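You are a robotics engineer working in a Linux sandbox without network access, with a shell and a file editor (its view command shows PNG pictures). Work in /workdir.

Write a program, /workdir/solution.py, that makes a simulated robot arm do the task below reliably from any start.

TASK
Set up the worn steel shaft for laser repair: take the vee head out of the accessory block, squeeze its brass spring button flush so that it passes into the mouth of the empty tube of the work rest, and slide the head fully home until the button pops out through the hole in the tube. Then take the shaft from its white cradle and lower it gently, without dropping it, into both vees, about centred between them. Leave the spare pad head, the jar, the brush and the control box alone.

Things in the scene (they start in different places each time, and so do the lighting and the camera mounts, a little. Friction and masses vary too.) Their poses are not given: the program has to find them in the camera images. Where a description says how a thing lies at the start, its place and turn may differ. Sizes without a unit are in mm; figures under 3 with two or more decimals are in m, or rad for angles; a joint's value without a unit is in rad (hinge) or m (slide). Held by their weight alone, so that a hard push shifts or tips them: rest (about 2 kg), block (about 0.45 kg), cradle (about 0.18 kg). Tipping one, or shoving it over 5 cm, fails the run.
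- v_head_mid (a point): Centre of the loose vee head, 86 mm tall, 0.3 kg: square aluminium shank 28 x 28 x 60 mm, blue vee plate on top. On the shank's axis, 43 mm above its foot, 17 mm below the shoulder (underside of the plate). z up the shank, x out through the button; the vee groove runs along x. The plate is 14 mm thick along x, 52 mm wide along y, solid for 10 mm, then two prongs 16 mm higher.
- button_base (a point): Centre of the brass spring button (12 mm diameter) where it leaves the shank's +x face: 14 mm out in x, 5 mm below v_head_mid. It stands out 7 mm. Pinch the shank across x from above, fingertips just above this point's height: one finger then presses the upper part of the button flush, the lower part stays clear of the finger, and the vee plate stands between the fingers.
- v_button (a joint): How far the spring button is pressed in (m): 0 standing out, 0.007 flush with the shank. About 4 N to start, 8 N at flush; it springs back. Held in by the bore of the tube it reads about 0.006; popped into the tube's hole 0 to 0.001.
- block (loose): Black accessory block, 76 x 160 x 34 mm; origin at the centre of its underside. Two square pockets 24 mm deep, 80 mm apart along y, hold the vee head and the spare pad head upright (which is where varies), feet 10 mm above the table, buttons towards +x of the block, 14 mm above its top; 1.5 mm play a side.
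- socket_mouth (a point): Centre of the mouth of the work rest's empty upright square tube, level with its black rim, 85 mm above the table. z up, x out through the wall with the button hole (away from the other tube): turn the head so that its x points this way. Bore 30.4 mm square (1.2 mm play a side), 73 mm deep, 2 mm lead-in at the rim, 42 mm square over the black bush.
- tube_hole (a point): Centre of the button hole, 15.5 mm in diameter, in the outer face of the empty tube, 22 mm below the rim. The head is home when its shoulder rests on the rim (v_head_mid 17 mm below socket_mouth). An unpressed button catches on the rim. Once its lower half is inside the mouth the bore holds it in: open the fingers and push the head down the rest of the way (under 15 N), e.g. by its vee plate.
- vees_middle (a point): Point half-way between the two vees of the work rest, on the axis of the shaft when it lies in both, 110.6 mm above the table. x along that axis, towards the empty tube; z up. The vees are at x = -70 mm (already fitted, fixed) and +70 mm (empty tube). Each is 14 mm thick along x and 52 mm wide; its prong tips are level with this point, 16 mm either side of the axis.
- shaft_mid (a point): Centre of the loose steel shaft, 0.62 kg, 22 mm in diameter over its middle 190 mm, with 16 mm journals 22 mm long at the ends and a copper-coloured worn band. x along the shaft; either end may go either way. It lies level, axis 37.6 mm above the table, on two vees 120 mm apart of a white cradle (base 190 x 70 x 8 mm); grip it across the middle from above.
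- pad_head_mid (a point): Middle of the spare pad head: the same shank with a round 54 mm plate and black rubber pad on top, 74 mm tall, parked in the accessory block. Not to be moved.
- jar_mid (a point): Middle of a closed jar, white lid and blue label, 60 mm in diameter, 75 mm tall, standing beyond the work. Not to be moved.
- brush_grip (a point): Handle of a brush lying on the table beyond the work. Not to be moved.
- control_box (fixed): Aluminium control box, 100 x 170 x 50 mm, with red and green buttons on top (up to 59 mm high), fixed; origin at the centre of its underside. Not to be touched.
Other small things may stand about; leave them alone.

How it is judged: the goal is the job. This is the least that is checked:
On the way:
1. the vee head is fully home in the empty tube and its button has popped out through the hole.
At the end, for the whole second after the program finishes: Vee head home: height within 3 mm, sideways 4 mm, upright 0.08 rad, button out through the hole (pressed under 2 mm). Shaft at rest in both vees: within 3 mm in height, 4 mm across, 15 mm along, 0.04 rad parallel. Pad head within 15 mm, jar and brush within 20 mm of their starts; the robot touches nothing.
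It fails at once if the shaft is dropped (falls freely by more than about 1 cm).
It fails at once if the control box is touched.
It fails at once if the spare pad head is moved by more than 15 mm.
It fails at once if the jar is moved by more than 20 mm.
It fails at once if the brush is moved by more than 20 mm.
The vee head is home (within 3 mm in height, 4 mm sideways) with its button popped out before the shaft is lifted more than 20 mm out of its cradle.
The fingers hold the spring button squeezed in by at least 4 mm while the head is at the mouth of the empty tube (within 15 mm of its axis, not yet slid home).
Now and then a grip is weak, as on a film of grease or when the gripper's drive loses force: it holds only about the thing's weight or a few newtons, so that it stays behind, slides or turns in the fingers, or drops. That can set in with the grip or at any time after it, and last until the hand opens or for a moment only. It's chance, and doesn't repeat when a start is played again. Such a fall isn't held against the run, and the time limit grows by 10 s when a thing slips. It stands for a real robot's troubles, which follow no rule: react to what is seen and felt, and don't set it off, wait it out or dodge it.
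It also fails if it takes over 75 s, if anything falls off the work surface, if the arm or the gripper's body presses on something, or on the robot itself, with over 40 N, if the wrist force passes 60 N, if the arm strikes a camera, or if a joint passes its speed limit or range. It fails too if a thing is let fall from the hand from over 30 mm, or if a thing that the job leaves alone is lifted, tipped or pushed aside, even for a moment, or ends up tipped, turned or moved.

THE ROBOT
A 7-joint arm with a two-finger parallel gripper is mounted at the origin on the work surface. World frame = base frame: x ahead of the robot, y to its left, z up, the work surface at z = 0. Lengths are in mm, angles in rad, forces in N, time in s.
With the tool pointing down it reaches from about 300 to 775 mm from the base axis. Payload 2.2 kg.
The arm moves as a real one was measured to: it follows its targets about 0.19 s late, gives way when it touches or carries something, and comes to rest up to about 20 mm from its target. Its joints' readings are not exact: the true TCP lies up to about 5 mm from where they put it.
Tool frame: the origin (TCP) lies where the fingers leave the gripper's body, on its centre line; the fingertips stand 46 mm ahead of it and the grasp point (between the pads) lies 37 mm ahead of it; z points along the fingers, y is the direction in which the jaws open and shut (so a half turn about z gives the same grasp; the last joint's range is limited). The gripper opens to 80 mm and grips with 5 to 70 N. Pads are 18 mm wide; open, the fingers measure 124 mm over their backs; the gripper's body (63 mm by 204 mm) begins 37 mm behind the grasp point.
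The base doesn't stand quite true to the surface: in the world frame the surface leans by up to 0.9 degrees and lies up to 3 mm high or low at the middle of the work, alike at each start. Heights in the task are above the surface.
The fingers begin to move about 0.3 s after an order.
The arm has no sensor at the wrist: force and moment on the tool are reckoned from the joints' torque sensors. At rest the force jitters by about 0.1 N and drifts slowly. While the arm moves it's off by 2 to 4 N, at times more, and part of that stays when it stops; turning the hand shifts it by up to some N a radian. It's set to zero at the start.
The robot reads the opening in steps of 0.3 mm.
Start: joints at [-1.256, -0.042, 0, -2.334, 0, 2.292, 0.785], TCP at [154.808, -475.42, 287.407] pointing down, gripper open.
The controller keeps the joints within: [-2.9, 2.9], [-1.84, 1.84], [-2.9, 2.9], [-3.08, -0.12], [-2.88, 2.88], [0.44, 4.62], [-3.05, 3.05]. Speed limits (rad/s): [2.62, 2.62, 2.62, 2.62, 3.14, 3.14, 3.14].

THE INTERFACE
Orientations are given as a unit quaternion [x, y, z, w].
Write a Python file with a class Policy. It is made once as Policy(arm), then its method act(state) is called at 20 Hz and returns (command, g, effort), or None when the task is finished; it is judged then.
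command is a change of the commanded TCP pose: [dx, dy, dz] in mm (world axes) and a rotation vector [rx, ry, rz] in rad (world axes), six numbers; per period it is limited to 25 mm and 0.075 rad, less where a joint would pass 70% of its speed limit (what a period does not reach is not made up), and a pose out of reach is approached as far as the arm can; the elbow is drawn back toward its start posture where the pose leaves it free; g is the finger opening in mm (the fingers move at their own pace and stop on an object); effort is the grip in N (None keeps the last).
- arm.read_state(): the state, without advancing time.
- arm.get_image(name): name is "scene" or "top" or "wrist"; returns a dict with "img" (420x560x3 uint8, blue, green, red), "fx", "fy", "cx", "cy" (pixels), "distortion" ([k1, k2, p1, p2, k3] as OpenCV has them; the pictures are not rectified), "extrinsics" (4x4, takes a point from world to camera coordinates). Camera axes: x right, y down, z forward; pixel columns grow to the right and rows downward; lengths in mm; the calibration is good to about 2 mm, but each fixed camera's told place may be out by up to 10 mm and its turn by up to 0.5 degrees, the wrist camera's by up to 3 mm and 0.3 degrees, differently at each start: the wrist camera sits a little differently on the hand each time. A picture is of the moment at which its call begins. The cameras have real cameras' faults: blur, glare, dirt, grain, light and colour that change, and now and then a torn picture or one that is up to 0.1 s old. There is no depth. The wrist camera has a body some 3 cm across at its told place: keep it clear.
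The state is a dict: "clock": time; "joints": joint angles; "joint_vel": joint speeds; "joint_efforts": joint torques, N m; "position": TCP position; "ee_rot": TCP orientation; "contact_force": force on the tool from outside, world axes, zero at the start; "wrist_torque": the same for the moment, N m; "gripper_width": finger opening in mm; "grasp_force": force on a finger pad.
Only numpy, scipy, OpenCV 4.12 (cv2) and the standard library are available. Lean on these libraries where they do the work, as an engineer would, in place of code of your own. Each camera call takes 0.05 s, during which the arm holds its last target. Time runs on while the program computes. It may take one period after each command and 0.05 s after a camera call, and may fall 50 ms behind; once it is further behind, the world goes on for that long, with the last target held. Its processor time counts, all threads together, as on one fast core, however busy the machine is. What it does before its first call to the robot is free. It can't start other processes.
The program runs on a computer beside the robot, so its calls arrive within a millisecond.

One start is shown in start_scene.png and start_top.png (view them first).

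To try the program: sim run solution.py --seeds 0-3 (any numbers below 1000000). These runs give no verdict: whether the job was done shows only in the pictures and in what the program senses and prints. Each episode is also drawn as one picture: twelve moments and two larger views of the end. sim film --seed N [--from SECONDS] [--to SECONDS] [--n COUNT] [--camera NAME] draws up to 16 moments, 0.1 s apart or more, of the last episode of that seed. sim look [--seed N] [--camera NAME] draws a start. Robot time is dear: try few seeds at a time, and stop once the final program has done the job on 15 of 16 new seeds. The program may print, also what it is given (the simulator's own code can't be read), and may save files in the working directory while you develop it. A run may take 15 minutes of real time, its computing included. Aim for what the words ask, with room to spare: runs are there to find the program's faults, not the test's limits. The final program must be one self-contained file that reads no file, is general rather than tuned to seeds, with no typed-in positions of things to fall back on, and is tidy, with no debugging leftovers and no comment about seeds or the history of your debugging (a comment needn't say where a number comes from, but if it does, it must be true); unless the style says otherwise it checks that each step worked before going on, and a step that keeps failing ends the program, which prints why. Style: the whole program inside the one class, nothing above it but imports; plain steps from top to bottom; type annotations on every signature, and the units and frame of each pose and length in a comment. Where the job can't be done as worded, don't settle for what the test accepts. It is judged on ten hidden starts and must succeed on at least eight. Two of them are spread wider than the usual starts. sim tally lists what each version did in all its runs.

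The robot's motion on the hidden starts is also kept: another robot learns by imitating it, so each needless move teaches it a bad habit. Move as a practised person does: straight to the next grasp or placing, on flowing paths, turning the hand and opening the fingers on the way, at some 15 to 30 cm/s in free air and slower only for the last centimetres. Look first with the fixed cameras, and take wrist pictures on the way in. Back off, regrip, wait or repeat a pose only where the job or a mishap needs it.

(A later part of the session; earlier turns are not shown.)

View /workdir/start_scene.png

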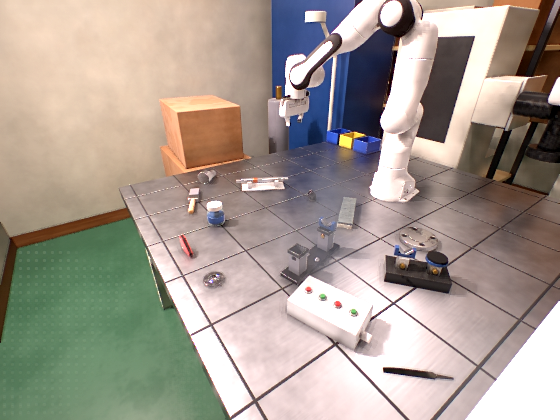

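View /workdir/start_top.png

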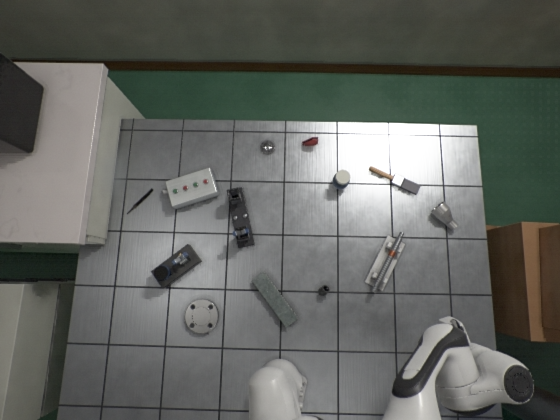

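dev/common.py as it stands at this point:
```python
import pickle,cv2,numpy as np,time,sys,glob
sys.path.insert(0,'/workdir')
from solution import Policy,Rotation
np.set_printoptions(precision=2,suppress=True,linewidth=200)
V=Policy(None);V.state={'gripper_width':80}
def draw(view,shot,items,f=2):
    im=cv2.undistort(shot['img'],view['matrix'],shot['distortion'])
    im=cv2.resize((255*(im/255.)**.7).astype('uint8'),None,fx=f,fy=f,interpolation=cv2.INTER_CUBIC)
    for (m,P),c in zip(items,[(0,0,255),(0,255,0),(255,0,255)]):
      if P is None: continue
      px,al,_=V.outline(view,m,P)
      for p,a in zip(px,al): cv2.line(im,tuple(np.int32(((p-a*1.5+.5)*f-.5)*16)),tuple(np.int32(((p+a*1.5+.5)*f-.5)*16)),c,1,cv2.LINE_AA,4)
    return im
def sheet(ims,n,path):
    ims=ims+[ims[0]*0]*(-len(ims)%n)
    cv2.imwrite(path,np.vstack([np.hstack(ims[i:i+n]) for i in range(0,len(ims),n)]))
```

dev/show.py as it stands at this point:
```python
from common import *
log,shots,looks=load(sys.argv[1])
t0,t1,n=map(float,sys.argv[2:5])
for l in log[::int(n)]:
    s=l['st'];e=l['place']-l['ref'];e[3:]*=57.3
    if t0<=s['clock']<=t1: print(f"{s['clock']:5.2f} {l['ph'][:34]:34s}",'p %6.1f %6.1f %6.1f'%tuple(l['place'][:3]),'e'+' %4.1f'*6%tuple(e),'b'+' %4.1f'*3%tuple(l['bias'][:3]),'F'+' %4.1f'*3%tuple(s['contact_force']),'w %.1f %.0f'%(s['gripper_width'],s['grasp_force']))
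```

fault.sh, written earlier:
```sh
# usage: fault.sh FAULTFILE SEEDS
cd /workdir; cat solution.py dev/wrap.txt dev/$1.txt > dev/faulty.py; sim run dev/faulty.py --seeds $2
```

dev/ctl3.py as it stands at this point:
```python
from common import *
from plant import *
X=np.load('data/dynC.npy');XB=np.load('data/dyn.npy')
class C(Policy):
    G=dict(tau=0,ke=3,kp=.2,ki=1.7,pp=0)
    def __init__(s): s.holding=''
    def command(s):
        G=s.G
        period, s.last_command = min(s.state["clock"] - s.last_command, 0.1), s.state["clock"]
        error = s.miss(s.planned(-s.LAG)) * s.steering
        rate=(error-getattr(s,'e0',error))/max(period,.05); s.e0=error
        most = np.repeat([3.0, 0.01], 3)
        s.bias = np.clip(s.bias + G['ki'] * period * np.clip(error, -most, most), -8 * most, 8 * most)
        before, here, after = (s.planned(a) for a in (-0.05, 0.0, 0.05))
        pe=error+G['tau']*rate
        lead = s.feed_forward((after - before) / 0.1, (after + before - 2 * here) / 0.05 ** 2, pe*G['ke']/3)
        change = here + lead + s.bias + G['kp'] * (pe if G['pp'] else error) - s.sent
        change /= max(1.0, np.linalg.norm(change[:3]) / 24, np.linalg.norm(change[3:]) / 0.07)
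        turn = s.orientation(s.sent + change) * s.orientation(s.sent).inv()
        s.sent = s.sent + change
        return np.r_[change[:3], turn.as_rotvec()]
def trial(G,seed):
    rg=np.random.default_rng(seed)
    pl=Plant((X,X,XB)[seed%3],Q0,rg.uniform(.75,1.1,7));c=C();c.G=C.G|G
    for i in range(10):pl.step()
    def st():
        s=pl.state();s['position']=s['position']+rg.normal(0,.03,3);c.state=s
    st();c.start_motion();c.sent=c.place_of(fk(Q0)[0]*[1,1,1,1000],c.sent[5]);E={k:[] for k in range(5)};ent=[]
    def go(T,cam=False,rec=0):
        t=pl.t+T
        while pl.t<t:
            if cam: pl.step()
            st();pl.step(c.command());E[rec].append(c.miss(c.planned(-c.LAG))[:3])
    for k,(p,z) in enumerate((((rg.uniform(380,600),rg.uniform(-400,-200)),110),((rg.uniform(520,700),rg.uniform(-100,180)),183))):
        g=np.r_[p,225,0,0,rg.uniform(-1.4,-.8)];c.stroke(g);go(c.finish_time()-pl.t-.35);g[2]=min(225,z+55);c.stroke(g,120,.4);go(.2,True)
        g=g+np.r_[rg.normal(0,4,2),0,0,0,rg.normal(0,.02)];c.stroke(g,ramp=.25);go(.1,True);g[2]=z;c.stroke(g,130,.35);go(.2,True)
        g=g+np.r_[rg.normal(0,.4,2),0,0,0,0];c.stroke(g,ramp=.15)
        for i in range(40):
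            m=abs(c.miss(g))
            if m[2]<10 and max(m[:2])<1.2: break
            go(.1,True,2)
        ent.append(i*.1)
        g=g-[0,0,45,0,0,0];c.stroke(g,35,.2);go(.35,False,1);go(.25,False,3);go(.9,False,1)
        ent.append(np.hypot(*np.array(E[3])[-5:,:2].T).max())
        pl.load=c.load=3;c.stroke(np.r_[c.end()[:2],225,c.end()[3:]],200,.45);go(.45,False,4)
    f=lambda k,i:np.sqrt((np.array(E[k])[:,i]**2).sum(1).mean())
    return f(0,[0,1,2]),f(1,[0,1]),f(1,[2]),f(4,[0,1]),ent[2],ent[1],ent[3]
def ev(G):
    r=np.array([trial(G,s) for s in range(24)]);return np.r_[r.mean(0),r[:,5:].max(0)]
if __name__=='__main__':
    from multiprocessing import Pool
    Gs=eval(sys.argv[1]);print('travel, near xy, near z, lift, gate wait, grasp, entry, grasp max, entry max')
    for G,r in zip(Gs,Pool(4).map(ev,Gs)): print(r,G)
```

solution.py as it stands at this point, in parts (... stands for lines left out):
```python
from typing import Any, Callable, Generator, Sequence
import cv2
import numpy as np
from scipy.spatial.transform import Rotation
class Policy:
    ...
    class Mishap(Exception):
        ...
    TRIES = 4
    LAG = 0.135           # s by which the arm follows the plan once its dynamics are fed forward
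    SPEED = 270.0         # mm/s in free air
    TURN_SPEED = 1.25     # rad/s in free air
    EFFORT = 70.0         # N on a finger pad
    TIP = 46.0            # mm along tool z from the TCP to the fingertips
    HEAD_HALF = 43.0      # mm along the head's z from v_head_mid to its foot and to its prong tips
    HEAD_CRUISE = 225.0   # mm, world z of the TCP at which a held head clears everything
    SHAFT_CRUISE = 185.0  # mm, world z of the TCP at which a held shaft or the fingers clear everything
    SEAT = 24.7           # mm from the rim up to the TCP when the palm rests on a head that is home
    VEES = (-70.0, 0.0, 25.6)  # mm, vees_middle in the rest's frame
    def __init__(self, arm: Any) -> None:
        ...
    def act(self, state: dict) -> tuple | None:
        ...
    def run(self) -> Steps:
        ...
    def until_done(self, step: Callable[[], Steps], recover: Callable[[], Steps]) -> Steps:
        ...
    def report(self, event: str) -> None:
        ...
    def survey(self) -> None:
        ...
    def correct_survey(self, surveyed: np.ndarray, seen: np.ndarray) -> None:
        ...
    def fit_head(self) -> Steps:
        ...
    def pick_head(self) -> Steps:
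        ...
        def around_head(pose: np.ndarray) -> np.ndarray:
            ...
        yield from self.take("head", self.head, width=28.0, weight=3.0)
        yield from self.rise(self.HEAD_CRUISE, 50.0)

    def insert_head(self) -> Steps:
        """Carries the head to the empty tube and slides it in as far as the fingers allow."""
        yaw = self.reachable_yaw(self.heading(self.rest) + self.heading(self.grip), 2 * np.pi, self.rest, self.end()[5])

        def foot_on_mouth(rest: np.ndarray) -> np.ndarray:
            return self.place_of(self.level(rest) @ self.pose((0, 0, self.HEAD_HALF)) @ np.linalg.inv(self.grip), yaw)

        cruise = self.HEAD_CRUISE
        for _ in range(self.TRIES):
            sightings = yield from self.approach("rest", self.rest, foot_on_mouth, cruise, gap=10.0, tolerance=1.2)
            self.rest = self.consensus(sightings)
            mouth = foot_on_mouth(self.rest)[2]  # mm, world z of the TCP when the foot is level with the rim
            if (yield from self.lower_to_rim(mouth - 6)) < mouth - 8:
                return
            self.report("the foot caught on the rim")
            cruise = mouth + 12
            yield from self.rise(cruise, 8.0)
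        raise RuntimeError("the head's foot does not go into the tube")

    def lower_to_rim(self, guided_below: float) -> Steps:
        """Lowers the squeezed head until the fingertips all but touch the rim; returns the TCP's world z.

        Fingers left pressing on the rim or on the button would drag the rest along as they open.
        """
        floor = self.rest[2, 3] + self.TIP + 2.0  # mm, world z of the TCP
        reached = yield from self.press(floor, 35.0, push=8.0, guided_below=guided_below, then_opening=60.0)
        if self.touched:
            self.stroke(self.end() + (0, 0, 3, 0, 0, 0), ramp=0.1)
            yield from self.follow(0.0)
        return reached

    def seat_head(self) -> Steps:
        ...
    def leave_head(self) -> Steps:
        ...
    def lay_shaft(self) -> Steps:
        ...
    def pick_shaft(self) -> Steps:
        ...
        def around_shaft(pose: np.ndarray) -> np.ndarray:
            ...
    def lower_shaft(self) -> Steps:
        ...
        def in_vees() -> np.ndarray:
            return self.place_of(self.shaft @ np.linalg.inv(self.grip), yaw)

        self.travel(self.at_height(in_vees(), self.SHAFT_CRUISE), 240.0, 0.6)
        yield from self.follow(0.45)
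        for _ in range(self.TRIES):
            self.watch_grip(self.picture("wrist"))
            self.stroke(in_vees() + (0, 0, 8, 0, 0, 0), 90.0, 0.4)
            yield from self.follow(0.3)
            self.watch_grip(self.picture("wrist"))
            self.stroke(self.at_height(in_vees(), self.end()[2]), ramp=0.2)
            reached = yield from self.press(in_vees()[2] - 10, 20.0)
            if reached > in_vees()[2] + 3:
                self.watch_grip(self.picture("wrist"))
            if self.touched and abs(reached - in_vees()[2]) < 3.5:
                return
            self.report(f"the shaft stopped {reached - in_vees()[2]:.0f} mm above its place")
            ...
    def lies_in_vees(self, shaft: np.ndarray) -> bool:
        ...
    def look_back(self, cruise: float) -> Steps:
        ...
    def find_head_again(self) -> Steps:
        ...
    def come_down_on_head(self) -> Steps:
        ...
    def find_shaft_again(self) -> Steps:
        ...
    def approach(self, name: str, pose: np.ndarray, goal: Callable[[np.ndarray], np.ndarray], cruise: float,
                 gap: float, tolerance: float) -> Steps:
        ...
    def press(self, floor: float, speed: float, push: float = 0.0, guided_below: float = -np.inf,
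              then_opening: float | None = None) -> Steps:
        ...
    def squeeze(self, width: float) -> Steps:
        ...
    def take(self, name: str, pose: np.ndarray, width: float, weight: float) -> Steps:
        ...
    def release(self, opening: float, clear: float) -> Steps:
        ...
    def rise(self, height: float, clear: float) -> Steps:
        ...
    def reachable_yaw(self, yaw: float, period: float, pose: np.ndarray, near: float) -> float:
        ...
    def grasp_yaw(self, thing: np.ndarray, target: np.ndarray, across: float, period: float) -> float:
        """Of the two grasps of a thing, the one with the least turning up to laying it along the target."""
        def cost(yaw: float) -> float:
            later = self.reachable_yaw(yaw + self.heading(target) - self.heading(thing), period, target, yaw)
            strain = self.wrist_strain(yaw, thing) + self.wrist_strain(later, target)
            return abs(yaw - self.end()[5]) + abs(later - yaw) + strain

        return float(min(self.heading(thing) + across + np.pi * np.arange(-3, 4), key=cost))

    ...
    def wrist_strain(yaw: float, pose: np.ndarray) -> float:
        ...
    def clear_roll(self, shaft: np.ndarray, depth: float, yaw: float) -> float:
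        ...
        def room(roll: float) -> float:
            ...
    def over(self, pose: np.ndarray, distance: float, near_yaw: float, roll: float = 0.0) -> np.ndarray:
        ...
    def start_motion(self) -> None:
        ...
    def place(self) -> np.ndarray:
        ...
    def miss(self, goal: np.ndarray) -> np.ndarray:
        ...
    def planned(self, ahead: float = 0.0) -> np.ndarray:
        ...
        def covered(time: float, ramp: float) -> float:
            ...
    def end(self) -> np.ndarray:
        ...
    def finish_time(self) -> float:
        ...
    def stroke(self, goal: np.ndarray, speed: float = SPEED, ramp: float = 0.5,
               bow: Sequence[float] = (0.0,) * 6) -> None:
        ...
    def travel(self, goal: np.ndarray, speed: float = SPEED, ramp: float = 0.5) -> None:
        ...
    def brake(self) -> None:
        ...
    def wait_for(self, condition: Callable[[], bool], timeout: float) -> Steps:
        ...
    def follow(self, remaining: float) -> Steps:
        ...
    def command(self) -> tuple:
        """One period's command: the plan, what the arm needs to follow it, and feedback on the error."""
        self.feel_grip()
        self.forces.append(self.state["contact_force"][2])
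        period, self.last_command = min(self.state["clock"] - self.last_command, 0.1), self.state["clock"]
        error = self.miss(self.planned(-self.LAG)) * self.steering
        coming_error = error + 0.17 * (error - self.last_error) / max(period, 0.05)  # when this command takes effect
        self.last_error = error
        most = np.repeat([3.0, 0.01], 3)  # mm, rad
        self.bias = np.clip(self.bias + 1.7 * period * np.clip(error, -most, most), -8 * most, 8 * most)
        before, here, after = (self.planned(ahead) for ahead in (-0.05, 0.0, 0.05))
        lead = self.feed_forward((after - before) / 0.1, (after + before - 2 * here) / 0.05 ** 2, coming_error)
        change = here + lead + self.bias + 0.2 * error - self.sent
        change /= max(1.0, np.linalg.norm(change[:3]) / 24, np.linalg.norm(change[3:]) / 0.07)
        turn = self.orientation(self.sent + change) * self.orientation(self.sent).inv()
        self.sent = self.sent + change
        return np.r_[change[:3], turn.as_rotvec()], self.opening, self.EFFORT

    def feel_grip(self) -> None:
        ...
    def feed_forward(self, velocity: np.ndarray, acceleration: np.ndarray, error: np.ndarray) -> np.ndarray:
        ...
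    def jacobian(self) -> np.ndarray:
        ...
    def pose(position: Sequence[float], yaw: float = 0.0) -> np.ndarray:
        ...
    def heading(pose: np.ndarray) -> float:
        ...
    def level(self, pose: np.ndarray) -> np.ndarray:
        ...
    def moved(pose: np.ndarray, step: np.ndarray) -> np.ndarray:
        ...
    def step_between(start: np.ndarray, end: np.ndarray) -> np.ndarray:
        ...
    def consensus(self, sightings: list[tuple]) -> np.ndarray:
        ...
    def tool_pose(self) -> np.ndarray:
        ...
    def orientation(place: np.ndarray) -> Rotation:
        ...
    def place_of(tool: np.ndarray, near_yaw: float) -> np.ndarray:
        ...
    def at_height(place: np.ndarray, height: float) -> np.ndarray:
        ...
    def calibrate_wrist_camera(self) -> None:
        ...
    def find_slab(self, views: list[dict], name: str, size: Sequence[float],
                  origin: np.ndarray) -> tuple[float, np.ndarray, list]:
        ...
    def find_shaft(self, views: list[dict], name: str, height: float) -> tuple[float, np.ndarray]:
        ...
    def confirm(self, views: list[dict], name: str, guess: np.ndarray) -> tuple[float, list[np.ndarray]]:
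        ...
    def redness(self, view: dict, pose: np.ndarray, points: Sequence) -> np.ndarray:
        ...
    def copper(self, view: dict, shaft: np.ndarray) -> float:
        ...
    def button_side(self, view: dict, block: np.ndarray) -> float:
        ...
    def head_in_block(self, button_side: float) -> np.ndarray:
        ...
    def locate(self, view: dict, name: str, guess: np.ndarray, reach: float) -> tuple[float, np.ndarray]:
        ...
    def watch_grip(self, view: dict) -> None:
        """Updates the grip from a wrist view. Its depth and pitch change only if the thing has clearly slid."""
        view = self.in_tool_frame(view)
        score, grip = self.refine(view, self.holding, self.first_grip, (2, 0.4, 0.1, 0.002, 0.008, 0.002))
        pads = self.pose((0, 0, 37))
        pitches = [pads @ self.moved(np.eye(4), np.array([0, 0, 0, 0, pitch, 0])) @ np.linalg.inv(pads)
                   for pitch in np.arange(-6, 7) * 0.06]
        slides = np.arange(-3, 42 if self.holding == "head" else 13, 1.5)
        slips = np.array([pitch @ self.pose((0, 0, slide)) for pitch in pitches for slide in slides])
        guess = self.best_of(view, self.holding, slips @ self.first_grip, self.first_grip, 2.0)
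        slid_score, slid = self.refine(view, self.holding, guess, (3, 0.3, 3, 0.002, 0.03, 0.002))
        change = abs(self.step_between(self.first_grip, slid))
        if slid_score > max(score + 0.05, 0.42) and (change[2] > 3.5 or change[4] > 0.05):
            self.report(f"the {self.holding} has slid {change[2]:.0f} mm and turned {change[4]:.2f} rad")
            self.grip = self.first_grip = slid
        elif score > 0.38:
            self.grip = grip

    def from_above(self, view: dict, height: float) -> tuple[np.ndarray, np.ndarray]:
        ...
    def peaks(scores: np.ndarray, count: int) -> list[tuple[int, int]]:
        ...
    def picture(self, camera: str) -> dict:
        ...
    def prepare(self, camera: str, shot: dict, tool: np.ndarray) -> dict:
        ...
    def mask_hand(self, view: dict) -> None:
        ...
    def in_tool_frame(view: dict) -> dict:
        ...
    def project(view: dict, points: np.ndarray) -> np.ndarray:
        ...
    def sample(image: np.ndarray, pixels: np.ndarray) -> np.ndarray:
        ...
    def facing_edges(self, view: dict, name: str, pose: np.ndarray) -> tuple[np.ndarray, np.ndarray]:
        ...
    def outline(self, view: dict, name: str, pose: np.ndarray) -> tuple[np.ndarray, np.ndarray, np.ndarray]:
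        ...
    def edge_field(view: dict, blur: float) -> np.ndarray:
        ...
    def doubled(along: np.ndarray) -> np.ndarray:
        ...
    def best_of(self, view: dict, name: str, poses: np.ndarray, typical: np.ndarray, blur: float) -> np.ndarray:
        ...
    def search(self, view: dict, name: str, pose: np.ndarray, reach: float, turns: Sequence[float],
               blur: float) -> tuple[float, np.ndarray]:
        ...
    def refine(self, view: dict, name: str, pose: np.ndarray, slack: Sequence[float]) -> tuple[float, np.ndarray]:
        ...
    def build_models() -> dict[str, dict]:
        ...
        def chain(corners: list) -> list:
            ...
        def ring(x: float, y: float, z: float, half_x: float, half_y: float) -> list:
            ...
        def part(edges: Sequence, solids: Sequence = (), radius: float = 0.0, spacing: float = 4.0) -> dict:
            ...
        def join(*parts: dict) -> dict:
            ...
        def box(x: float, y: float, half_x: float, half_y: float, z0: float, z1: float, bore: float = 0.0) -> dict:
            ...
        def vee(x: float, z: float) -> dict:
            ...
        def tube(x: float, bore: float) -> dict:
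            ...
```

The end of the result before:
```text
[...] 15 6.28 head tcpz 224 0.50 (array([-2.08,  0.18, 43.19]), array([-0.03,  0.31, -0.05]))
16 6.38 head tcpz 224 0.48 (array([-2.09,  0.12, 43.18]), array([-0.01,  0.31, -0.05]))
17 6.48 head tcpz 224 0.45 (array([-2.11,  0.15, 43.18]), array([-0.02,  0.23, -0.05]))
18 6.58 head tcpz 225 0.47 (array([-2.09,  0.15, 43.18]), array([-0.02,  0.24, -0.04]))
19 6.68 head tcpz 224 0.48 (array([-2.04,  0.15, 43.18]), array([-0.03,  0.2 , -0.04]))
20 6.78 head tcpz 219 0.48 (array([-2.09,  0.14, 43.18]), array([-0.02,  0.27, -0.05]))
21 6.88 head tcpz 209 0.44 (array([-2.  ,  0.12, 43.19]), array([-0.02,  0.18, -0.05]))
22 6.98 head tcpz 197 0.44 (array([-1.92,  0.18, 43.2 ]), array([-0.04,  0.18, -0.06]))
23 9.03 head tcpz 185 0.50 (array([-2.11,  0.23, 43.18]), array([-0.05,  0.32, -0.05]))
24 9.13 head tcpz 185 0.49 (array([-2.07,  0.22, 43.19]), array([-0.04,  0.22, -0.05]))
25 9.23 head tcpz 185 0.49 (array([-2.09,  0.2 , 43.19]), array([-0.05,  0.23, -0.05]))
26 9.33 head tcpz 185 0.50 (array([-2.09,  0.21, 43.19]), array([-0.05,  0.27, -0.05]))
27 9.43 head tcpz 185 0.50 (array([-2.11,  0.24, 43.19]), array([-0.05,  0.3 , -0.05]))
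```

```bash
cd /workdir && export OMP_NUM_THREADS=1 OPENBLAS_NUM_THREADS=1; cat > dev/j.py <<'E'
from common import *
log,_,_=load(sys.argv[1]);t0,t1=map(float,sys.argv[2:4])
for l in log:
    s=l['st']
    if t0<=s['clock']<=t1:
        e=l['place']-l['ref'];o=l['sent']-l['ref']
        print('%.2f'%s['clock'],'q3 %.3f'%s['joints'][2],'v'+' %4.0f'*7%tuple(np.array(s['joint_vel'])*1000),' e %4.1f %4.1f | %4.1f %4.1f %4.1f'%(*e[:2],*e[3:]*57.3),' sent %4.1f %4.1f | %4.1f %4.1f %4.1f'%(*o[:2],*o[3:]*57.3))
E
python3 dev/j.py 19 6.6 7.8; echo; python3 dev/j.py 8 6.7 7.95; cat > dev/entry.py <<'E'
from common import *
for k in sys.argv[1:]:
    log,shots,looks=load(k)
    rim=[l[3] for l in looks if l[1]=='rest'][-1][2,3]
    for l in log:
        if 'insert_head' in l['ph'] and l['place'][2]<rim+87:
            e=l['place']-l['ref'];e[:2]+=70*e[[4,3]]*(-1,1);print(k,'%.1f'%l['st']['clock'],e[:2],'q3 %.3f'%l['st']['joints'][2]);break
E
python3 dev/entry.py 8 9 10 11 12 13 14 15 17 18 19
```

```text
6.65 q3 0.321 v   66   42  -16   68  -13  -12   58  e -1.3 -3.4 | -0.1  0.1 -0.2  sent  0.7  6.9 |  0.9 -0.8 -2.9
6.75 q3 0.321 v   28    8   -3   -2    8   -8  101  e -0.7 -2.5 | -0.1  0.0 -0.2  sent  2.2  5.9 | -0.5 -1.0 -2.4
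6.85 q3 0.318 v   92   77  -57  -19    1   90  140  e -0.5 -1.6 | -0.1  0.1 -0.1  sent  3.4  4.5 | -0.5 -1.3 -1.6
6.95 q3 0.306 v  160  167 -132  -27  -46  188  116  e -0.4 -0.5 | -0.1  0.2 -0.2  sent  3.1  3.6 | -0.7 -1.8 -0.9
7.05 q3 0.293 v  119  210 -115  -36  -75  248   66  e -0.4  0.6 | -0.1  0.1 -0.2  sent  3.2  0.3 | -0.4 -2.0  1.0
7.21 q3 0.278 v   37  125  -47  -15  -37  140   -0  e -0.7  1.2 | -0.1  0.0 -0.1  sent  8.4  1.7 |  1.2 -1.1  0.4
7.32 q3 0.275 v   -1   37  -20  -11  -24   71   -0  e -0.3  0.6 | -0.1 -0.1 -0.0  sent  8.8  2.3 |  1.2 -0.5  0.3
7.37 q3 0.275 v   -0   10  -14    0   -6   20   -2  e -0.2  0.1 | -0.1 -0.2 -0.1  sent  8.1  2.2 |  1.3 -0.8  0.3
7.42 q3 0.274 v   -0    8   -9    1   21    4    0  e -0.1 -0.1 | -0.1 -0.2 -0.1  sent  7.2  1.9 |  1.2 -1.0  0.3
7.47 q3 0.274 v   -0   39   -9   -1   21   -1   -2  e -0.3 -0.4 | -0.1 -0.1 -0.2  sent  8.4  1.6 |  0.0 -1.4  0.9
7.52 q3 0.273 v   10   63  -24    0   19   49   -0  e -0.4 -0.7 | -0.0 -0.0 -0.3  sent  9.0  1.8 | -0.2 -1.4  1.0
7.57 q3 0.271 v   55   70  -75    0    7   74    0  e -0.4 -1.0 | -0.0  0.0 -0.3  sent  7.5  1.6 | -0.2 -1.5  1.1
7.62 q3 0.265 v  132   72 -152   -1    1   90   -7  e -0.2 -1.4 | -0.1 -0.0 -0.4  sent  5.8  2.1 |  1.2 -1.0  0.4
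7.67 q3 0.257 v  153   74 -163   -1    1   90   -5  e -0.0 -1.7 | -0.1 -0.0 -0.3  sent  5.2  2.2 |  1.2 -1.0  0.5
7.72 q3 0.250 v  115   -2 -104   10   -4   65   -1  e  0.4 -1.5 | -0.2 -0.2 -0.3  sent  3.1  1.9 |  1.2 -1.0  0.5
7.77 q3 0.247 v   52    1  -42    0   57   42  -21  e  0.8 -1.0 | -0.2 -0.3 -0.3  sent  2.8  1.8 |  1.1 -1.0  0.6

6.79 q3 0.122 v   23   -4   -4 -120    2  137    3  e -1.0 -1.8 |  0.0  0.1  0.1  sent  0.7  3.5 | -0.8 -1.2 -0.7
6.89 q3 0.120 v   60   74  -50 -103   -0  182   15  e -0.9 -0.1 |  0.0  0.1  0.1  sent  1.9  2.2 | -0.3 -1.4 -0.1
6.99 q3 0.111 v   76  137  -73  -55    1  202    1  e -1.0  1.2 | -0.1  0.0  0.2  sent  3.2  0.8 |  0.9 -1.5  0.4
7.09 q3 0.108 v   -1  129    2  -25    2  157    1  e -1.2  2.1 | -0.1 -0.0  0.2  sent  8.0  0.1 |  0.9 -1.5  0.4
7.19 q3 0.107 v   -0   73  -10   -1    1   79   -1  e -0.9  2.0 | -0.1 -0.1  0.2  sent  6.2 -0.1 |  0.8  0.1  0.3
7.34 q3 0.106 v   -0   -3   -9    3   -0    4    1  e -0.9  1.0 | -0.1 -0.1  0.1  sent  6.2  0.0 |  0.8  0.2  0.3
7.39 q3 0.105 v   -0    3   -8   20   -1  -11    0  e -0.7  0.7 | -0.2 -0.1  0.1  sent  6.9  0.0 |  0.9  0.2  0.3
7.44 q3 0.105 v   -0    4   -8   24    5  -15    0  e -0.5  0.3 | -0.2 -0.1  0.1  sent  8.4  0.0 |  0.9 -1.1  0.3
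7.49 q3 0.104 v   -0    8   -7   22   17  -12    1  e -0.4  0.0 | -0.1 -0.1  0.0  sent  7.2  0.2 |  0.9 -1.1  0.3
7.54 q3 0.104 v    1   23   -8   15   25    1    1  e -0.2 -0.2 | -0.1 -0.1 -0.0  sent  5.0  0.4 |  0.9 -1.2  0.3
7.59 q3 0.104 v   -1   38   -9   -0   27    3   -1  e -0.3 -0.4 | -0.1 -0.1 -0.1  sent  4.9  0.4 |  0.9 -1.2  0.4
7.64 q3 0.103 v   -0   54   -9    0   22   30   -0  e -0.5 -0.5 | -0.0  0.0 -0.1  sent  5.6  0.4 |  0.8 -1.2  0.4
7.69 q3 0.103 v   -0   60   -8   -1   17   50   -0  e -0.6 -0.7 |  0.0  0.1 -0.2  sent  5.9  0.4 |  0.7 -1.2  0.5
7.74 q3 0.102 v    7   61  -16    1   11   61   -0  e -0.6 -0.8 |  0.1  0.1 -0.2  sent  6.0  0.5 |  0.6 -1.3  0.5
7.79 q3 0.101 v   18   61  -28    0    6   64    1  e -0.6 -1.0 |  0.1  0.1 -0.3  sent  5.9  0.6 |  0.5 -1.3  0.6
7.84 q3 0.099 v   29   60  -37   -1   -0   65    1  e -0.5 -1.2 |  0.0  0.1 -0.3  sent  5.6  0.8 |  0.6 -1.3  0.6
7.89 q3 0.098 v   36   -7  -30    3   -1    4   -1  e -0.3 -1.2 |  0.0  0.0 -0.3  sent  5.1  0.9 |  0.7 -1.2  0.6
7.94 q3 0.096 v   43    2  -37    0    2   21    0  e -0.1 -0.8 | -0.0 -0.0 -0.2  sent  4.0  1.0 |  0.8 -1.2  0.6
8 5.0 [-0.42 -2.44] q3 0.163
9 4.5 [-0.25 -1.78] q3 0.128
10 7.2 [1.29 1.23] q3 0.141
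11 6.8 [ 1.45 -0.23] q3 0.199
12 4.7 [ 0.89 -1.49] q3 0.077
13 7.2 [ 1.36 -0.83] q3 0.172
14 7.2 [2.95 1.43] q3 0.165
15 6.8 [ 1.36 -0.85] q3 0.172
17 5.2 [ 0.91 -1.38] q3 0.105
18 4.3 [-0.65 -2.64] q3 0.160
19 4.6 [-0.75 -2.12] q3 0.159
```

```bash
cd /workdir && export OMP_NUM_THREADS=1 OPENBLAS_NUM_THREADS=1; python3 - <<'E'
s=open('dev/ctl3.py').read()
s=s.replace("class C(Policy):",'''import inspect,textwrap,solution
src=textwrap.dedent(inspect.getsource(Policy.feed_forward)).replace('-0.5 * self.state["joints"][2] * (np.eye(7) - inverse @ jacobian)[2]','(np.eye(7) - inverse @ jacobian) @ (self.G["meas"]*self.state["joint_vel"] - self.G["pred"]*self.state["joints"][2]*np.eye(7)[2])')
ns=dict(vars(solution));exec(src,ns)
class C(Policy):
    feed_forward=ns['feed_forward']''')
s=s.replace("G=dict(tau=0,","G=dict(meas=0,pred=.5,tau=.17,")
s=s.replace("rg.uniform(.75,1.1,7))","rg.uniform(.8,1.1,7)*np.r_[rg.uniform(1,2.2),np.ones(6)])")
open('dev/ctl3.py','w').write(s)
E
python3 dev/ctl3.py "[dict(tau=0),{},dict(meas=1,pred=0),dict(meas=.3,pred=0),dict(meas=0,pred=0),dict(pred=.05),dict(pp=1,kp=.35),dict(meas=1,pred=0,pp=1,kp=.35),dict(meas=.3,pred=0,pp=1,kp=.35),dict(pp=1,kp=.5,ke=1.5),dict(pp=1,kp=.35,ki=2.5),dict(pred=0,pp=1,kp=.35)]"
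```

```text
travel, near xy, near z, lift, gate wait, grasp, entry, grasp max, entry max
[2.57 0.5  1.06 0.79 0.23 0.79 0.57 1.27 1.21] {'tau': 0}
[2.52 0.52 1.02 0.78 0.22 0.68 0.45 1.15 1.02] {}
[2.54 0.53 1.03 0.82 0.22 0.73 0.56 1.11 0.94] {'meas': 1, 'pred': 0}
[2.46 0.59 1.03 0.95 0.21 0.62 0.62 1.26 1.04] {'meas': 0.3, 'pred': 0}
[2.44 0.59 1.03 0.98 0.22 0.59 0.66 1.31 1.36] {'meas': 0, 'pred': 0}
[2.45 0.59 1.03 0.97 0.22 0.59 0.64 1.3  1.4 ] {'pred': 0.05}
[2.12 0.51 0.98 0.72 0.21 0.79 0.46 1.53 0.74] {'pp': 1, 'kp': 0.35}
[2.14 0.57 0.98 0.8  0.21 0.68 0.62 1.5  1.06] {'meas': 1, 'pred': 0, 'pp': 1, 'kp': 0.35}
[2.09 0.63 0.99 0.93 0.21 0.73 0.7  1.62 1.25] {'meas': 0.3, 'pred': 0, 'pp': 1, 'kp': 0.35}
[1.99 0.5  0.95 0.67 0.21 0.96 0.5  1.84 0.9 ] {'pp': 1, 'kp': 0.5, 'ke': 1.5}
[2.07 0.54 1.   0.72 0.21 0.85 0.49 1.51 0.79] {'pp': 1, 'kp': 0.35, 'ki': 2.5}
[2.07 0.66 0.99 0.94 0.2  0.73 0.86 1.65 1.64] {'pred': 0, 'pp': 1, 'kp': 0.35}
```

```bash
cd /workdir && export OMP_NUM_THREADS=1 OPENBLAS_NUM_THREADS=1; cat > dev/wg.py <<'E'
from common import *
for k in sys.argv[1:]:
    log,shots,looks=load(k);seen=0
    for i,n,g,r,s,h in looks:
        if not h or (n=='head' and seen>=2): continue
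        seen+=n=='head'
        t,c,shot,tool,sh=shots[i];V.camera_shift=sh;V.holding='';v=V.in_tool_frame(V.prepare(c,shot,tool))
        score,_=V.refine(v,n,g,(2, 0.4, 0.1, 0.002, 0.008, 0.002))
        pads=V.pose((0,0,37));P=[pads@V.moved(np.eye(4),np.array([0,0,0,0,p,0]))@np.linalg.inv(pads) for p in np.arange(-6,7)*.06]
        G=np.array([p@V.pose((0,0,d)) for p in P for d in np.arange(-3,42 if n=='head' else 13,1.5)])@g
        s2,sl=V.refine(v,n,V.best_of(v,n,G,g,2.0),(3,.3,3,.002,.03,.002));c=V.step_between(g,sl)
        print(k,n,'%.2f %.2f dx %.1f dz %.1f pitch %.3f'%(score,s2,c[0],c[2],c[4]))
E
python3 dev/wg.py 3 7 8 9 10 11 12 14 15 17 18 19 2>&1 | paste - - 
```

```text
3 head 0.38 0.56 dx -2.2 dz 5.4 pitch 0.028	3 head 0.39 0.57 dx -2.7 dz 5.8 pitch 0.018
7 head 0.46 0.54 dx -2.1 dz 2.4 pitch -0.011	7 head 0.52 0.58 dx -1.2 dz 2.4 pitch 0.005
7 shaft 0.22 0.57 dx 0.2 dz 3.8 pitch -0.011	7 shaft 0.22 0.56 dx 1.0 dz 4.5 pitch 0.035
7 shaft 0.27 0.54 dx 0.4 dz 3.8 pitch -0.000	7 shaft 0.26 0.51 dx 0.3 dz 3.7 pitch -0.008
7 shaft 0.24 0.50 dx 1.2 dz 4.3 pitch 0.039	8 head 0.42 0.50 dx -2.1 dz 1.3 pitch 0.011
8 head 0.43 0.39 dx -1.3 dz 4.0 pitch 0.075	8 shaft 0.39 0.48 dx 0.0 dz -2.0 pitch 0.000
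8 shaft 0.40 0.59 dx 0.2 dz -2.4 pitch 0.001	9 head 0.45 0.59 dx -2.2 dz 2.2 pitch 0.013
9 head 0.49 0.59 dx -2.4 dz 2.4 pitch 0.013	9 shaft 0.49 0.52 dx 0.3 dz -1.9 pitch 0.000
9 shaft 0.46 0.59 dx 0.5 dz -2.4 pitch -0.001	10 head 0.49 0.56 dx -1.3 dz 1.9 pitch -0.007
10 head 0.48 0.60 dx -1.5 dz 2.4 pitch -0.003	10 shaft 0.52 0.62 dx 1.2 dz -1.4 pitch 0.014
10 shaft 0.52 0.69 dx 1.3 dz -1.4 pitch 0.018	11 head 0.52 0.55 dx -1.1 dz 0.3 pitch 0.010
11 head 0.52 0.52 dx -1.0 dz 0.1 pitch 0.008	11 shaft 0.51 0.60 dx 0.5 dz -2.1 pitch 0.005
11 shaft 0.37 0.65 dx 0.9 dz -2.4 pitch 0.014	12 head 0.54 0.60 dx -1.6 dz 0.6 pitch 0.014
12 head 0.49 0.56 dx -1.7 dz 0.5 pitch 0.013	12 shaft 0.43 0.52 dx 0.1 dz 3.8 pitch 0.030
12 shaft 0.53 0.55 dx 0.6 dz -0.6 pitch 0.014	14 head 0.49 0.59 dx -1.5 dz 1.9 pitch -0.005
14 head 0.50 0.53 dx -1.2 dz 1.1 pitch -0.004	14 shaft 0.47 0.54 dx 0.5 dz -1.5 pitch 0.007
14 shaft 0.42 0.56 dx 0.9 dz -1.8 pitch 0.016	15 head 0.52 0.60 dx -1.8 dz 0.3 pitch 0.007
15 head 0.51 0.57 dx -2.1 dz 0.8 pitch 0.009	15 shaft 0.64 0.73 dx 0.5 dz -1.2 pitch 0.004
15 shaft 0.50 0.67 dx 1.0 dz -1.7 pitch 0.010	17 head 0.54 0.61 dx -1.5 dz 1.2 pitch 0.004
17 head 0.52 0.60 dx -1.7 dz 1.5 pitch 0.006	17 shaft 0.52 0.57 dx 0.4 dz -0.9 pitch 0.003
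17 shaft 0.57 0.61 dx 0.6 dz -0.6 pitch 0.015	18 head 0.48 0.59 dx -2.1 dz 1.2 pitch 0.016
18 head 0.45 0.58 dx -2.1 dz 1.2 pitch 0.017	18 shaft 0.44 0.60 dx 0.0 dz -2.3 pitch -0.004
18 shaft 0.44 0.53 dx 0.2 dz -2.0 pitch 0.006	19 head 0.52 0.55 dx -0.7 dz 1.3 pitch 0.010
19 head 0.51 0.54 dx -0.7 dz 1.3 pitch 0.011	19 shaft 0.32 0.28 dx -0.4 dz 9.7 pitch -0.140
19 shaft 0.35 0.49 dx 0.3 dz -1.8 pitch -0.067
```

```bash
cd /workdir && python3 - <<'E'
s=open('solution.py').read()
def rep(a,b):
    global s
    assert s.count(a)==1,(s.count(a),a)
    s=s.replace(a,b)
rep('''        coming_error = error + 0.17 * (error - self.last_error) / max(period, 0.05)  # when this command takes effect
        self.last_error = error
        most = np.repeat([3.0, 0.01], 3)  # mm, rad
''','''        most = np.repeat([3.0, 0.01], 3)  # mm, rad
        growth = 0.17 * (error - self.last_error) / max(period, 0.05)  # until this command takes effect
        coming_error, self.last_error = error + np.clip(growth, -most, most), error
''')
rep("self.bias + 0.2 * error - self.sent","self.bias + 0.3 * coming_error - self.sent")
a=s.index('        def foot_on_mouth'); b=s.index('    def lower_to_rim')
s=s[:a]+'''        def foot_on_mouth(rest: np.ndarray) -> np.ndarray:
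            head = self.level(rest) @ self.pose((0, aside, self.HEAD_HALF))
            return self.place_of(head @ np.linalg.inv(self.grip), yaw)

        cruise, gap = self.HEAD_CRUISE, 10.0
        for aside in (0.0, 0.0, 1.5, -1.5):  # mm along the rest's y, in which the head's place in the hand is least sure
            sightings = yield from self.approach("rest", self.rest, foot_on_mouth, cruise, gap, tolerance=1.2)
            self.rest = self.consensus(sightings)
            mouth = foot_on_mouth(self.rest)[2]  # mm, world z of the TCP when the foot is level with the rim
            if (yield from self.lower_to_rim(mouth - 7)) < mouth - 6:
                return
            self.report("the foot caught on the rim")
            cruise, gap = self.end()[2], 4.0
        raise RuntimeError("the head's foot does not go into the tube")

'''+s[b:]
rep('''            if reached > in_vees()[2] + 3:
                self.watch_grip(self.picture("wrist"))
            if self.touched and abs(reached - in_vees()[2]) < 3.5:
                return
''','''            if self.touched and -3.5 < reached - in_vees()[2] < 8:  # it lands early if it has slid down the pads
                return
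''')
rep('''        """Of the two grasps of a thing, the one with the least turning up to laying it along the target."""
''','''        """Of the two grasps of a thing, the one with the least turning up to laying it along the target.

        One that keeps the thing's +x end (the shaft's band) under the wrist camera is worth some turning.
        """
''')
rep('''abs(later - yaw) + strain
''','''abs(later - yaw) + strain - 0.6 * np.cos(yaw - self.heading(thing))
''')
rep('''        if slid_score > max(score + 0.05, 0.42) and (change[2] > 3.5 or change[4] > 0.05):
''','''        turned = change[4] > (0.05 if self.holding == "head" else 0.1)
        if slid_score > max(score + 0.05, 0.42) and (change[2] > 3.5 or turned):
''')
open('solution.py','w').write(s)
E
awk 'length>120{print FILENAME": "FNR": "length}' solution.py
cat > dev/f_rim.txt <<'E'

_B2 = Policy
class Policy(_B2):
    # the first descent is sent 4 mm aside
    def lower_to_rim(s,g):
        s.k=getattr(s,'k',0)+1
        if s.k==1:
            s.stroke(s.end()+(0,-4,0,0,0,0),ramp=0.1)
        return (yield from super().lower_to_rim(g))
E
export OMP_NUM_THREADS=1 OPENBLAS_NUM_THREADS=1; bash dev/fault.sh f_rim 107; python3 dev/show.py 20 6.5 12.5 2 | cut -c1-6,33-
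```

```text
solution.py: 140: 121
seed 107: ran (21.74 s, 0.54 s of it while the program computed)
  peaks (forces smoothed over 0.04 s; joint_speed as a share of its limit): {'wrist_N': 16.22, 'joint_speed': 0.32}
  printed:
    /workdir/data/run_020.pkl
      press t 3.6 z-floor -0.2 z-rim 14.4 touched 0
      press t 7.8 z-floor 37.7 z-rim 85.7 touched 1
    8.0 s: the foot caught on the rim.
      press t 10.6 z-floor 0.4 z-rim 48.4 touched 0
      press t 12.0 z-floor 21.4 z-rim 24.1 touched 1
      press t 15.4 z-floor -0.0 z-rim -16.5 touched 0
      press t 19.0 z-floor 9.3 z-rim 58.8 touched 1
    Done: the head is home and the shaft lies in both vees.
seed 107 drawn, picture: /workdir/pics/film_46_107.png
1 run
 6.69 _head/ap p  573.6  125.4  224.6 e -0.1 -1.1 -0.2 -0.0 -0.0 -0.1 b  0.5  0.8  0.9 F  3.0  2.6 -3.3 w 27.5 70
 6.89 _head/ap p  571.7  128.3  214.2 e -0.7 -0.6  0.6 -0.1  0.2 -0.1 b  0.8  1.1  0.7 F  5.1  1.3 -1.7 w 27.5 70
 7.09 _head/lo p  571.7  130.0  191.2 e -0.5  0.6  0.3 -0.1 -0.0 -0.1 b  1.0  1.1  0.6 F  4.0  1.2 -3.7 w 27.5 70
 7.19 _head/lo p  571.6  129.8  183.5 e -0.6  0.3 -0.8 -0.0 -0.1  0.0 b  1.0  1.0  0.7 F  3.8  2.9 -3.8 w 27.5 70
 7.29 _head/lo p  571.5  127.8  180.5 e -0.7 -0.9 -1.9 -0.0  0.1 -0.2 b  1.1  1.1  0.9 F  4.1  4.0 -2.4 w 27.5 70
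 7.39 _head/lo p  571.7  125.3  178.8 e -0.4 -0.3 -1.4 -0.0  0.1 -0.4 b  1.2  1.2  1.2 F  2.9  2.1 -2.8 w 27.5 70
 7.49 _head/lo p  572.2  125.3  176.0 e  0.0 -0.3 -0.7 -0.1 -0.1 -0.3 b  1.2  1.3  1.3 F  5.0  1.2 -4.2 w 27.5 70
 7.59 _head/lo p  572.4  125.1  173.0 e  0.2 -0.4 -0.2  0.0 -0.1 -0.3 b  1.2  1.3  1.4 F  0.4  0.4  5.3 w 27.5 70
 7.69 _head/lo p  573.2  125.1  173.0 e  1.0 -0.4  3.3 -0.0 -0.3 -0.3 b  1.0  1.4  1.0 F  2.5  2.5  4.2 w 27.5 70
 7.79 _head/lo p  573.6  125.6  172.7 e  1.5  0.1  0.0 -0.3 -0.6 -0.2 b  0.7  1.5  0.6 F  0.6  2.7  9.4 w 27.5 70
 7.89 _head/lo p  573.9  125.6  172.8 e  1.8  0.1  0.1 -0.1 -0.6 -0.2 b  0.2  1.5  0.6 F  4.8  2.5  8.1 w 27.5 70
 7.99 _head/ap p  573.6  125.0  174.0 e  1.4 -0.6  0.7  0.1 -0.4 -0.2 b -0.1  1.5  0.5 F  4.8  1.7 -2.0 w 27.5 70
 8.09 _head/ap p  572.6  124.4  174.5 e  0.5 -1.1 -1.2 -0.0 -0.1 -0.2 b -0.3  1.7  0.6 F  2.8  1.2 -3.4 w 27.5 70
 8.19 _head/ap p  572.4  125.1  174.0 e  0.2 -0.5 -1.7 -0.1 -0.0 -0.2 b -0.3  1.8  0.9 F  2.1  0.2 -3.0 w 27.5 70
 8.29 _head/ap p  572.0  126.5  174.0 e -0.1  0.8 -1.7  0.1  0.0 -0.1 b -0.3  1.7  1.2 F  2.9  2.6 -3.5 w 27.5 70
 8.39 _head/ap p  572.0  126.5  173.9 e -0.2  0.5 -1.8  0.0  0.0 -0.0 b -0.3  1.6  1.5 F  3.4  0.8 -2.7 w 27.5 70
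 8.49 _head/ap p  572.0  126.5  173.7 e -0.2  0.0 -2.0 -0.2  0.0 -0.1 b -0.3  1.6  1.8 F  3.4  0.2 -3.8 w 27.5 70
 8.59 _head/ap p  572.0  128.0  174.0 e -0.2  0.7 -1.7  0.1  0.1 -0.1 b -0.2  1.5  2.1 F  2.4  2.2 -4.8 w 27.5 70
 8.79 _head/ap p  572.4  128.5  174.4 e  0.3 -0.3 -1.3 -0.2 -0.0  0.1 b -0.3  1.5  2.5 F  3.1  0.3 -1.9 w 27.5 70
 8.99 _head/ap p  572.0  130.3  174.6 e -0.1  0.8 -1.1  0.1  0.1 -0.1 b -0.3  1.3  3.0 F  4.0  1.2 -3.5 w 27.5 70
 9.19 _head/lo p  572.4  129.4  175.1 e  0.1 -0.3 -0.7 -0.0  0.0 -0.0 b -0.3  1.2  3.2 F  4.0  2.7 -5.2 w 27.5 70
 9.29 _head/lo p  572.3  130.0  175.3 e -0.0  0.3 -0.7 -0.1  0.0  0.1 b -0.3  1.2  3.3 F  4.2  2.5 -3.9 w 27.5 70
 9.39 _head/lo p  571.7  130.7  174.2 e -0.7  0.9 -0.1 -0.0  0.2  0.2 b -0.2  1.1  3.4 F  3.2  3.0 -4.3 w 27.5 70
 9.49 _head/lo p  571.8  130.3  172.1 e -0.6  0.5  0.9 -0.1  0.2  0.1 b  0.0  1.0  3.3 F  3.8  3.1 -2.0 w 27.5 70
 9.59 _head/lo p  571.9  130.6  169.5 e -0.5  0.8  1.6 -0.2  0.1  0.2 b  0.1  1.0  3.0 F  5.4  0.5 -3.1 w 27.5 70
 9.69 _head/lo p  571.9  130.8  165.9 e -0.5  1.0  1.4 -0.0  0.1  0.0 b  0.2  0.9  2.8 F  4.0  1.1 -4.6 w 27.5 70
 9.79 _head/lo p  572.0  130.1  161.6 e -0.3  0.2  0.6  0.0  0.2 -0.1 b  0.2  0.9  2.6 F  1.9  2.5 -2.9 w 27.5 70
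 9.89 _head/lo p  571.5  130.2  157.3 e -0.9  0.3 -0.2 -0.2  0.1 -0.0 b  0.2  0.9  2.6 F  2.3  2.4 -2.8 w 27.5 70
 9.99 _head/lo p  571.5  130.5  153.8 e -0.9  0.7 -0.2 -0.0  0.1 -0.0 b  0.2  0.9  2.7 F  4.0  2.2 -3.4 w 27.5 70
10.09 _head/lo p  571.6  130.2  150.6 e -0.8  0.4  0.1  0.0  0.1 -0.1 b  0.2  0.9  2.7 F  3.8  2.2 -1.5 w 27.5 70
10.19 _head/lo p  571.5  129.8  147.2 e -0.8  0.0  0.2 -0.2  0.1 -0.1 b  0.2  0.9  2.7 F  3.0  2.5 -2.8 w 27.5 70
10.29 _head/lo p  571.4  130.4  143.6 e -1.0  0.6  0.1 -0.1  0.1 -0.0 b  0.2  0.9  2.6 F  1.9  1.8 -2.7 w 27.5 70
10.39 _head/lo p  571.4  130.4  140.0 e -1.0  0.6  0.1  0.1  0.1 -0.1 b  0.2  0.9  2.6 F  4.1  2.0 -3.2 w 27.5 70
10.49 _head/lo p  571.5  129.6  137.1 e -0.9 -0.2  0.3 -0.1  0.0 -0.1 b  0.2  0.9  2.6 F  2.9  3.1 -3.1 w 27.5 70
10.59 _head/lo p  571.4  130.1  136.2 e -1.0  0.3  0.4 -0.1 -0.0 -0.0 b  0.2  0.9  2.5 F  2.8  2.3 -2.9 w 27.5 70
10.69 ead/rele p  571.3  130.3  136.2 e -1.0  0.5  0.4  0.2  0.1 -0.1 b  0.2  0.9  2.4 F  7.0  2.6 -1.6 w 30.0 5
10.79 ead/rele p  571.8  130.1  136.6 e -0.6  0.3  0.8  0.2 -0.0 -0.1 b  0.2  0.9  2.3 F  3.5  2.7  1.2 w 38.6 0
10.89 ead/pres p  571.9  129.9  136.5 e -0.4  0.1  0.7 -0.0 -0.1  0.0 b  0.2  0.9  2.2 F  2.4  1.6  1.6 w 48.3 0
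10.99 ead/pres p  572.0  130.1  136.6 e -0.3  0.3  0.8  0.1 -0.1 -0.0 b  0.2  0.9  2.1 F  3.9  1.6  0.7 w 57.5 0
11.09 ead/pres p  571.7  130.1  135.1 e -0.6  0.3  0.5  0.1  0.0 -0.0 b  0.2  0.9  2.0 F  4.0  2.3  1.2 w 59.7 0
11.19 ead/pres p  571.7  129.6  131.3 e -0.7 -0.2  0.7 -0.0 -0.0 -0.0 b  0.2  0.9  1.9 F  3.2  3.2  1.5 w 60.0 0
11.29 ead/pres p  571.5  129.9  126.9 e -0.9  0.1  0.8 -0.1 -0.1  0.0 b  0.2  0.9  1.7 F  2.5  1.6 -0.4 w 60.0 0
11.39 ead/pres p  571.3  129.9  122.3 e -1.0  0.1  0.7  0.0 -0.0  0.0 b  0.2  0.9  1.6 F  4.8  2.0  2.0 w 60.0 0
11.49 ead/pres p  571.5  129.7  117.7 e -0.9 -0.1  0.6 -0.0 -0.0  0.0 b  0.2  0.9  1.5 F  3.7  1.5  1.4 w 60.0 0
11.59 ead/pres p  571.5  129.7  113.1 e -0.8 -0.2  0.4 -0.1 -0.1  0.0 b  0.2  0.9  1.4 F  4.1  1.8  2.5 w 60.0 0
11.69 ead/pres p  572.3  130.1  112.5 e -0.1  0.3  4.4 -0.0 -0.2  0.0 b  0.2  0.9  1.0 F  2.3  4.0  6.2 w 60.0 0
11.79 ead/pres p  572.4  130.2  112.3 e  0.0  0.4  8.6  0.0 -0.3  0.0 b  0.2  0.9  0.5 F  0.7  4.1 10.8 w 60.0 0
11.89 ead/pres p  572.9  130.6  112.1 e  0.5  0.8 12.9 -0.1 -0.5  0.1 b  0.2  0.9 -0.0 F -1.3  0.8 13.0 w 60.0 0
11.99 head/ris p  573.4  130.9  111.9 e  0.0  0.0  0.0  0.0  0.0  0.0 b  0.2  0.9  2.3 F -2.7  2.4 17.0 w 60.0 0
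12.09 head/ris p  573.6  131.0  112.0 e  0.2  0.1  0.1  0.1 -0.0 -0.1 b  0.1  0.9  2.3 F -3.0  2.5 15.3 w 60.0 0
12.19 head/ris p  574.0  131.2  113.4 e  0.6  0.3  1.3  0.1 -0.2 -0.0 b  0.0  0.8  2.1 F  3.0  3.1 -1.2 w 60.0 0
12.34 head/wai p  574.8  131.2  121.9 e  1.4  0.3  2.9  0.2 -0.3 -0.1 b -0.4  0.7  1.5 F  2.6  3.8  0.0 w 60.0 0
12.44 head/wai p  575.0  131.1  133.2 e  1.6  0.2  1.8  0.3 -0.2 -0.1 b -0.7  0.6  1.1 F  4.4  1.4 -1.6 w 60.0 0
```

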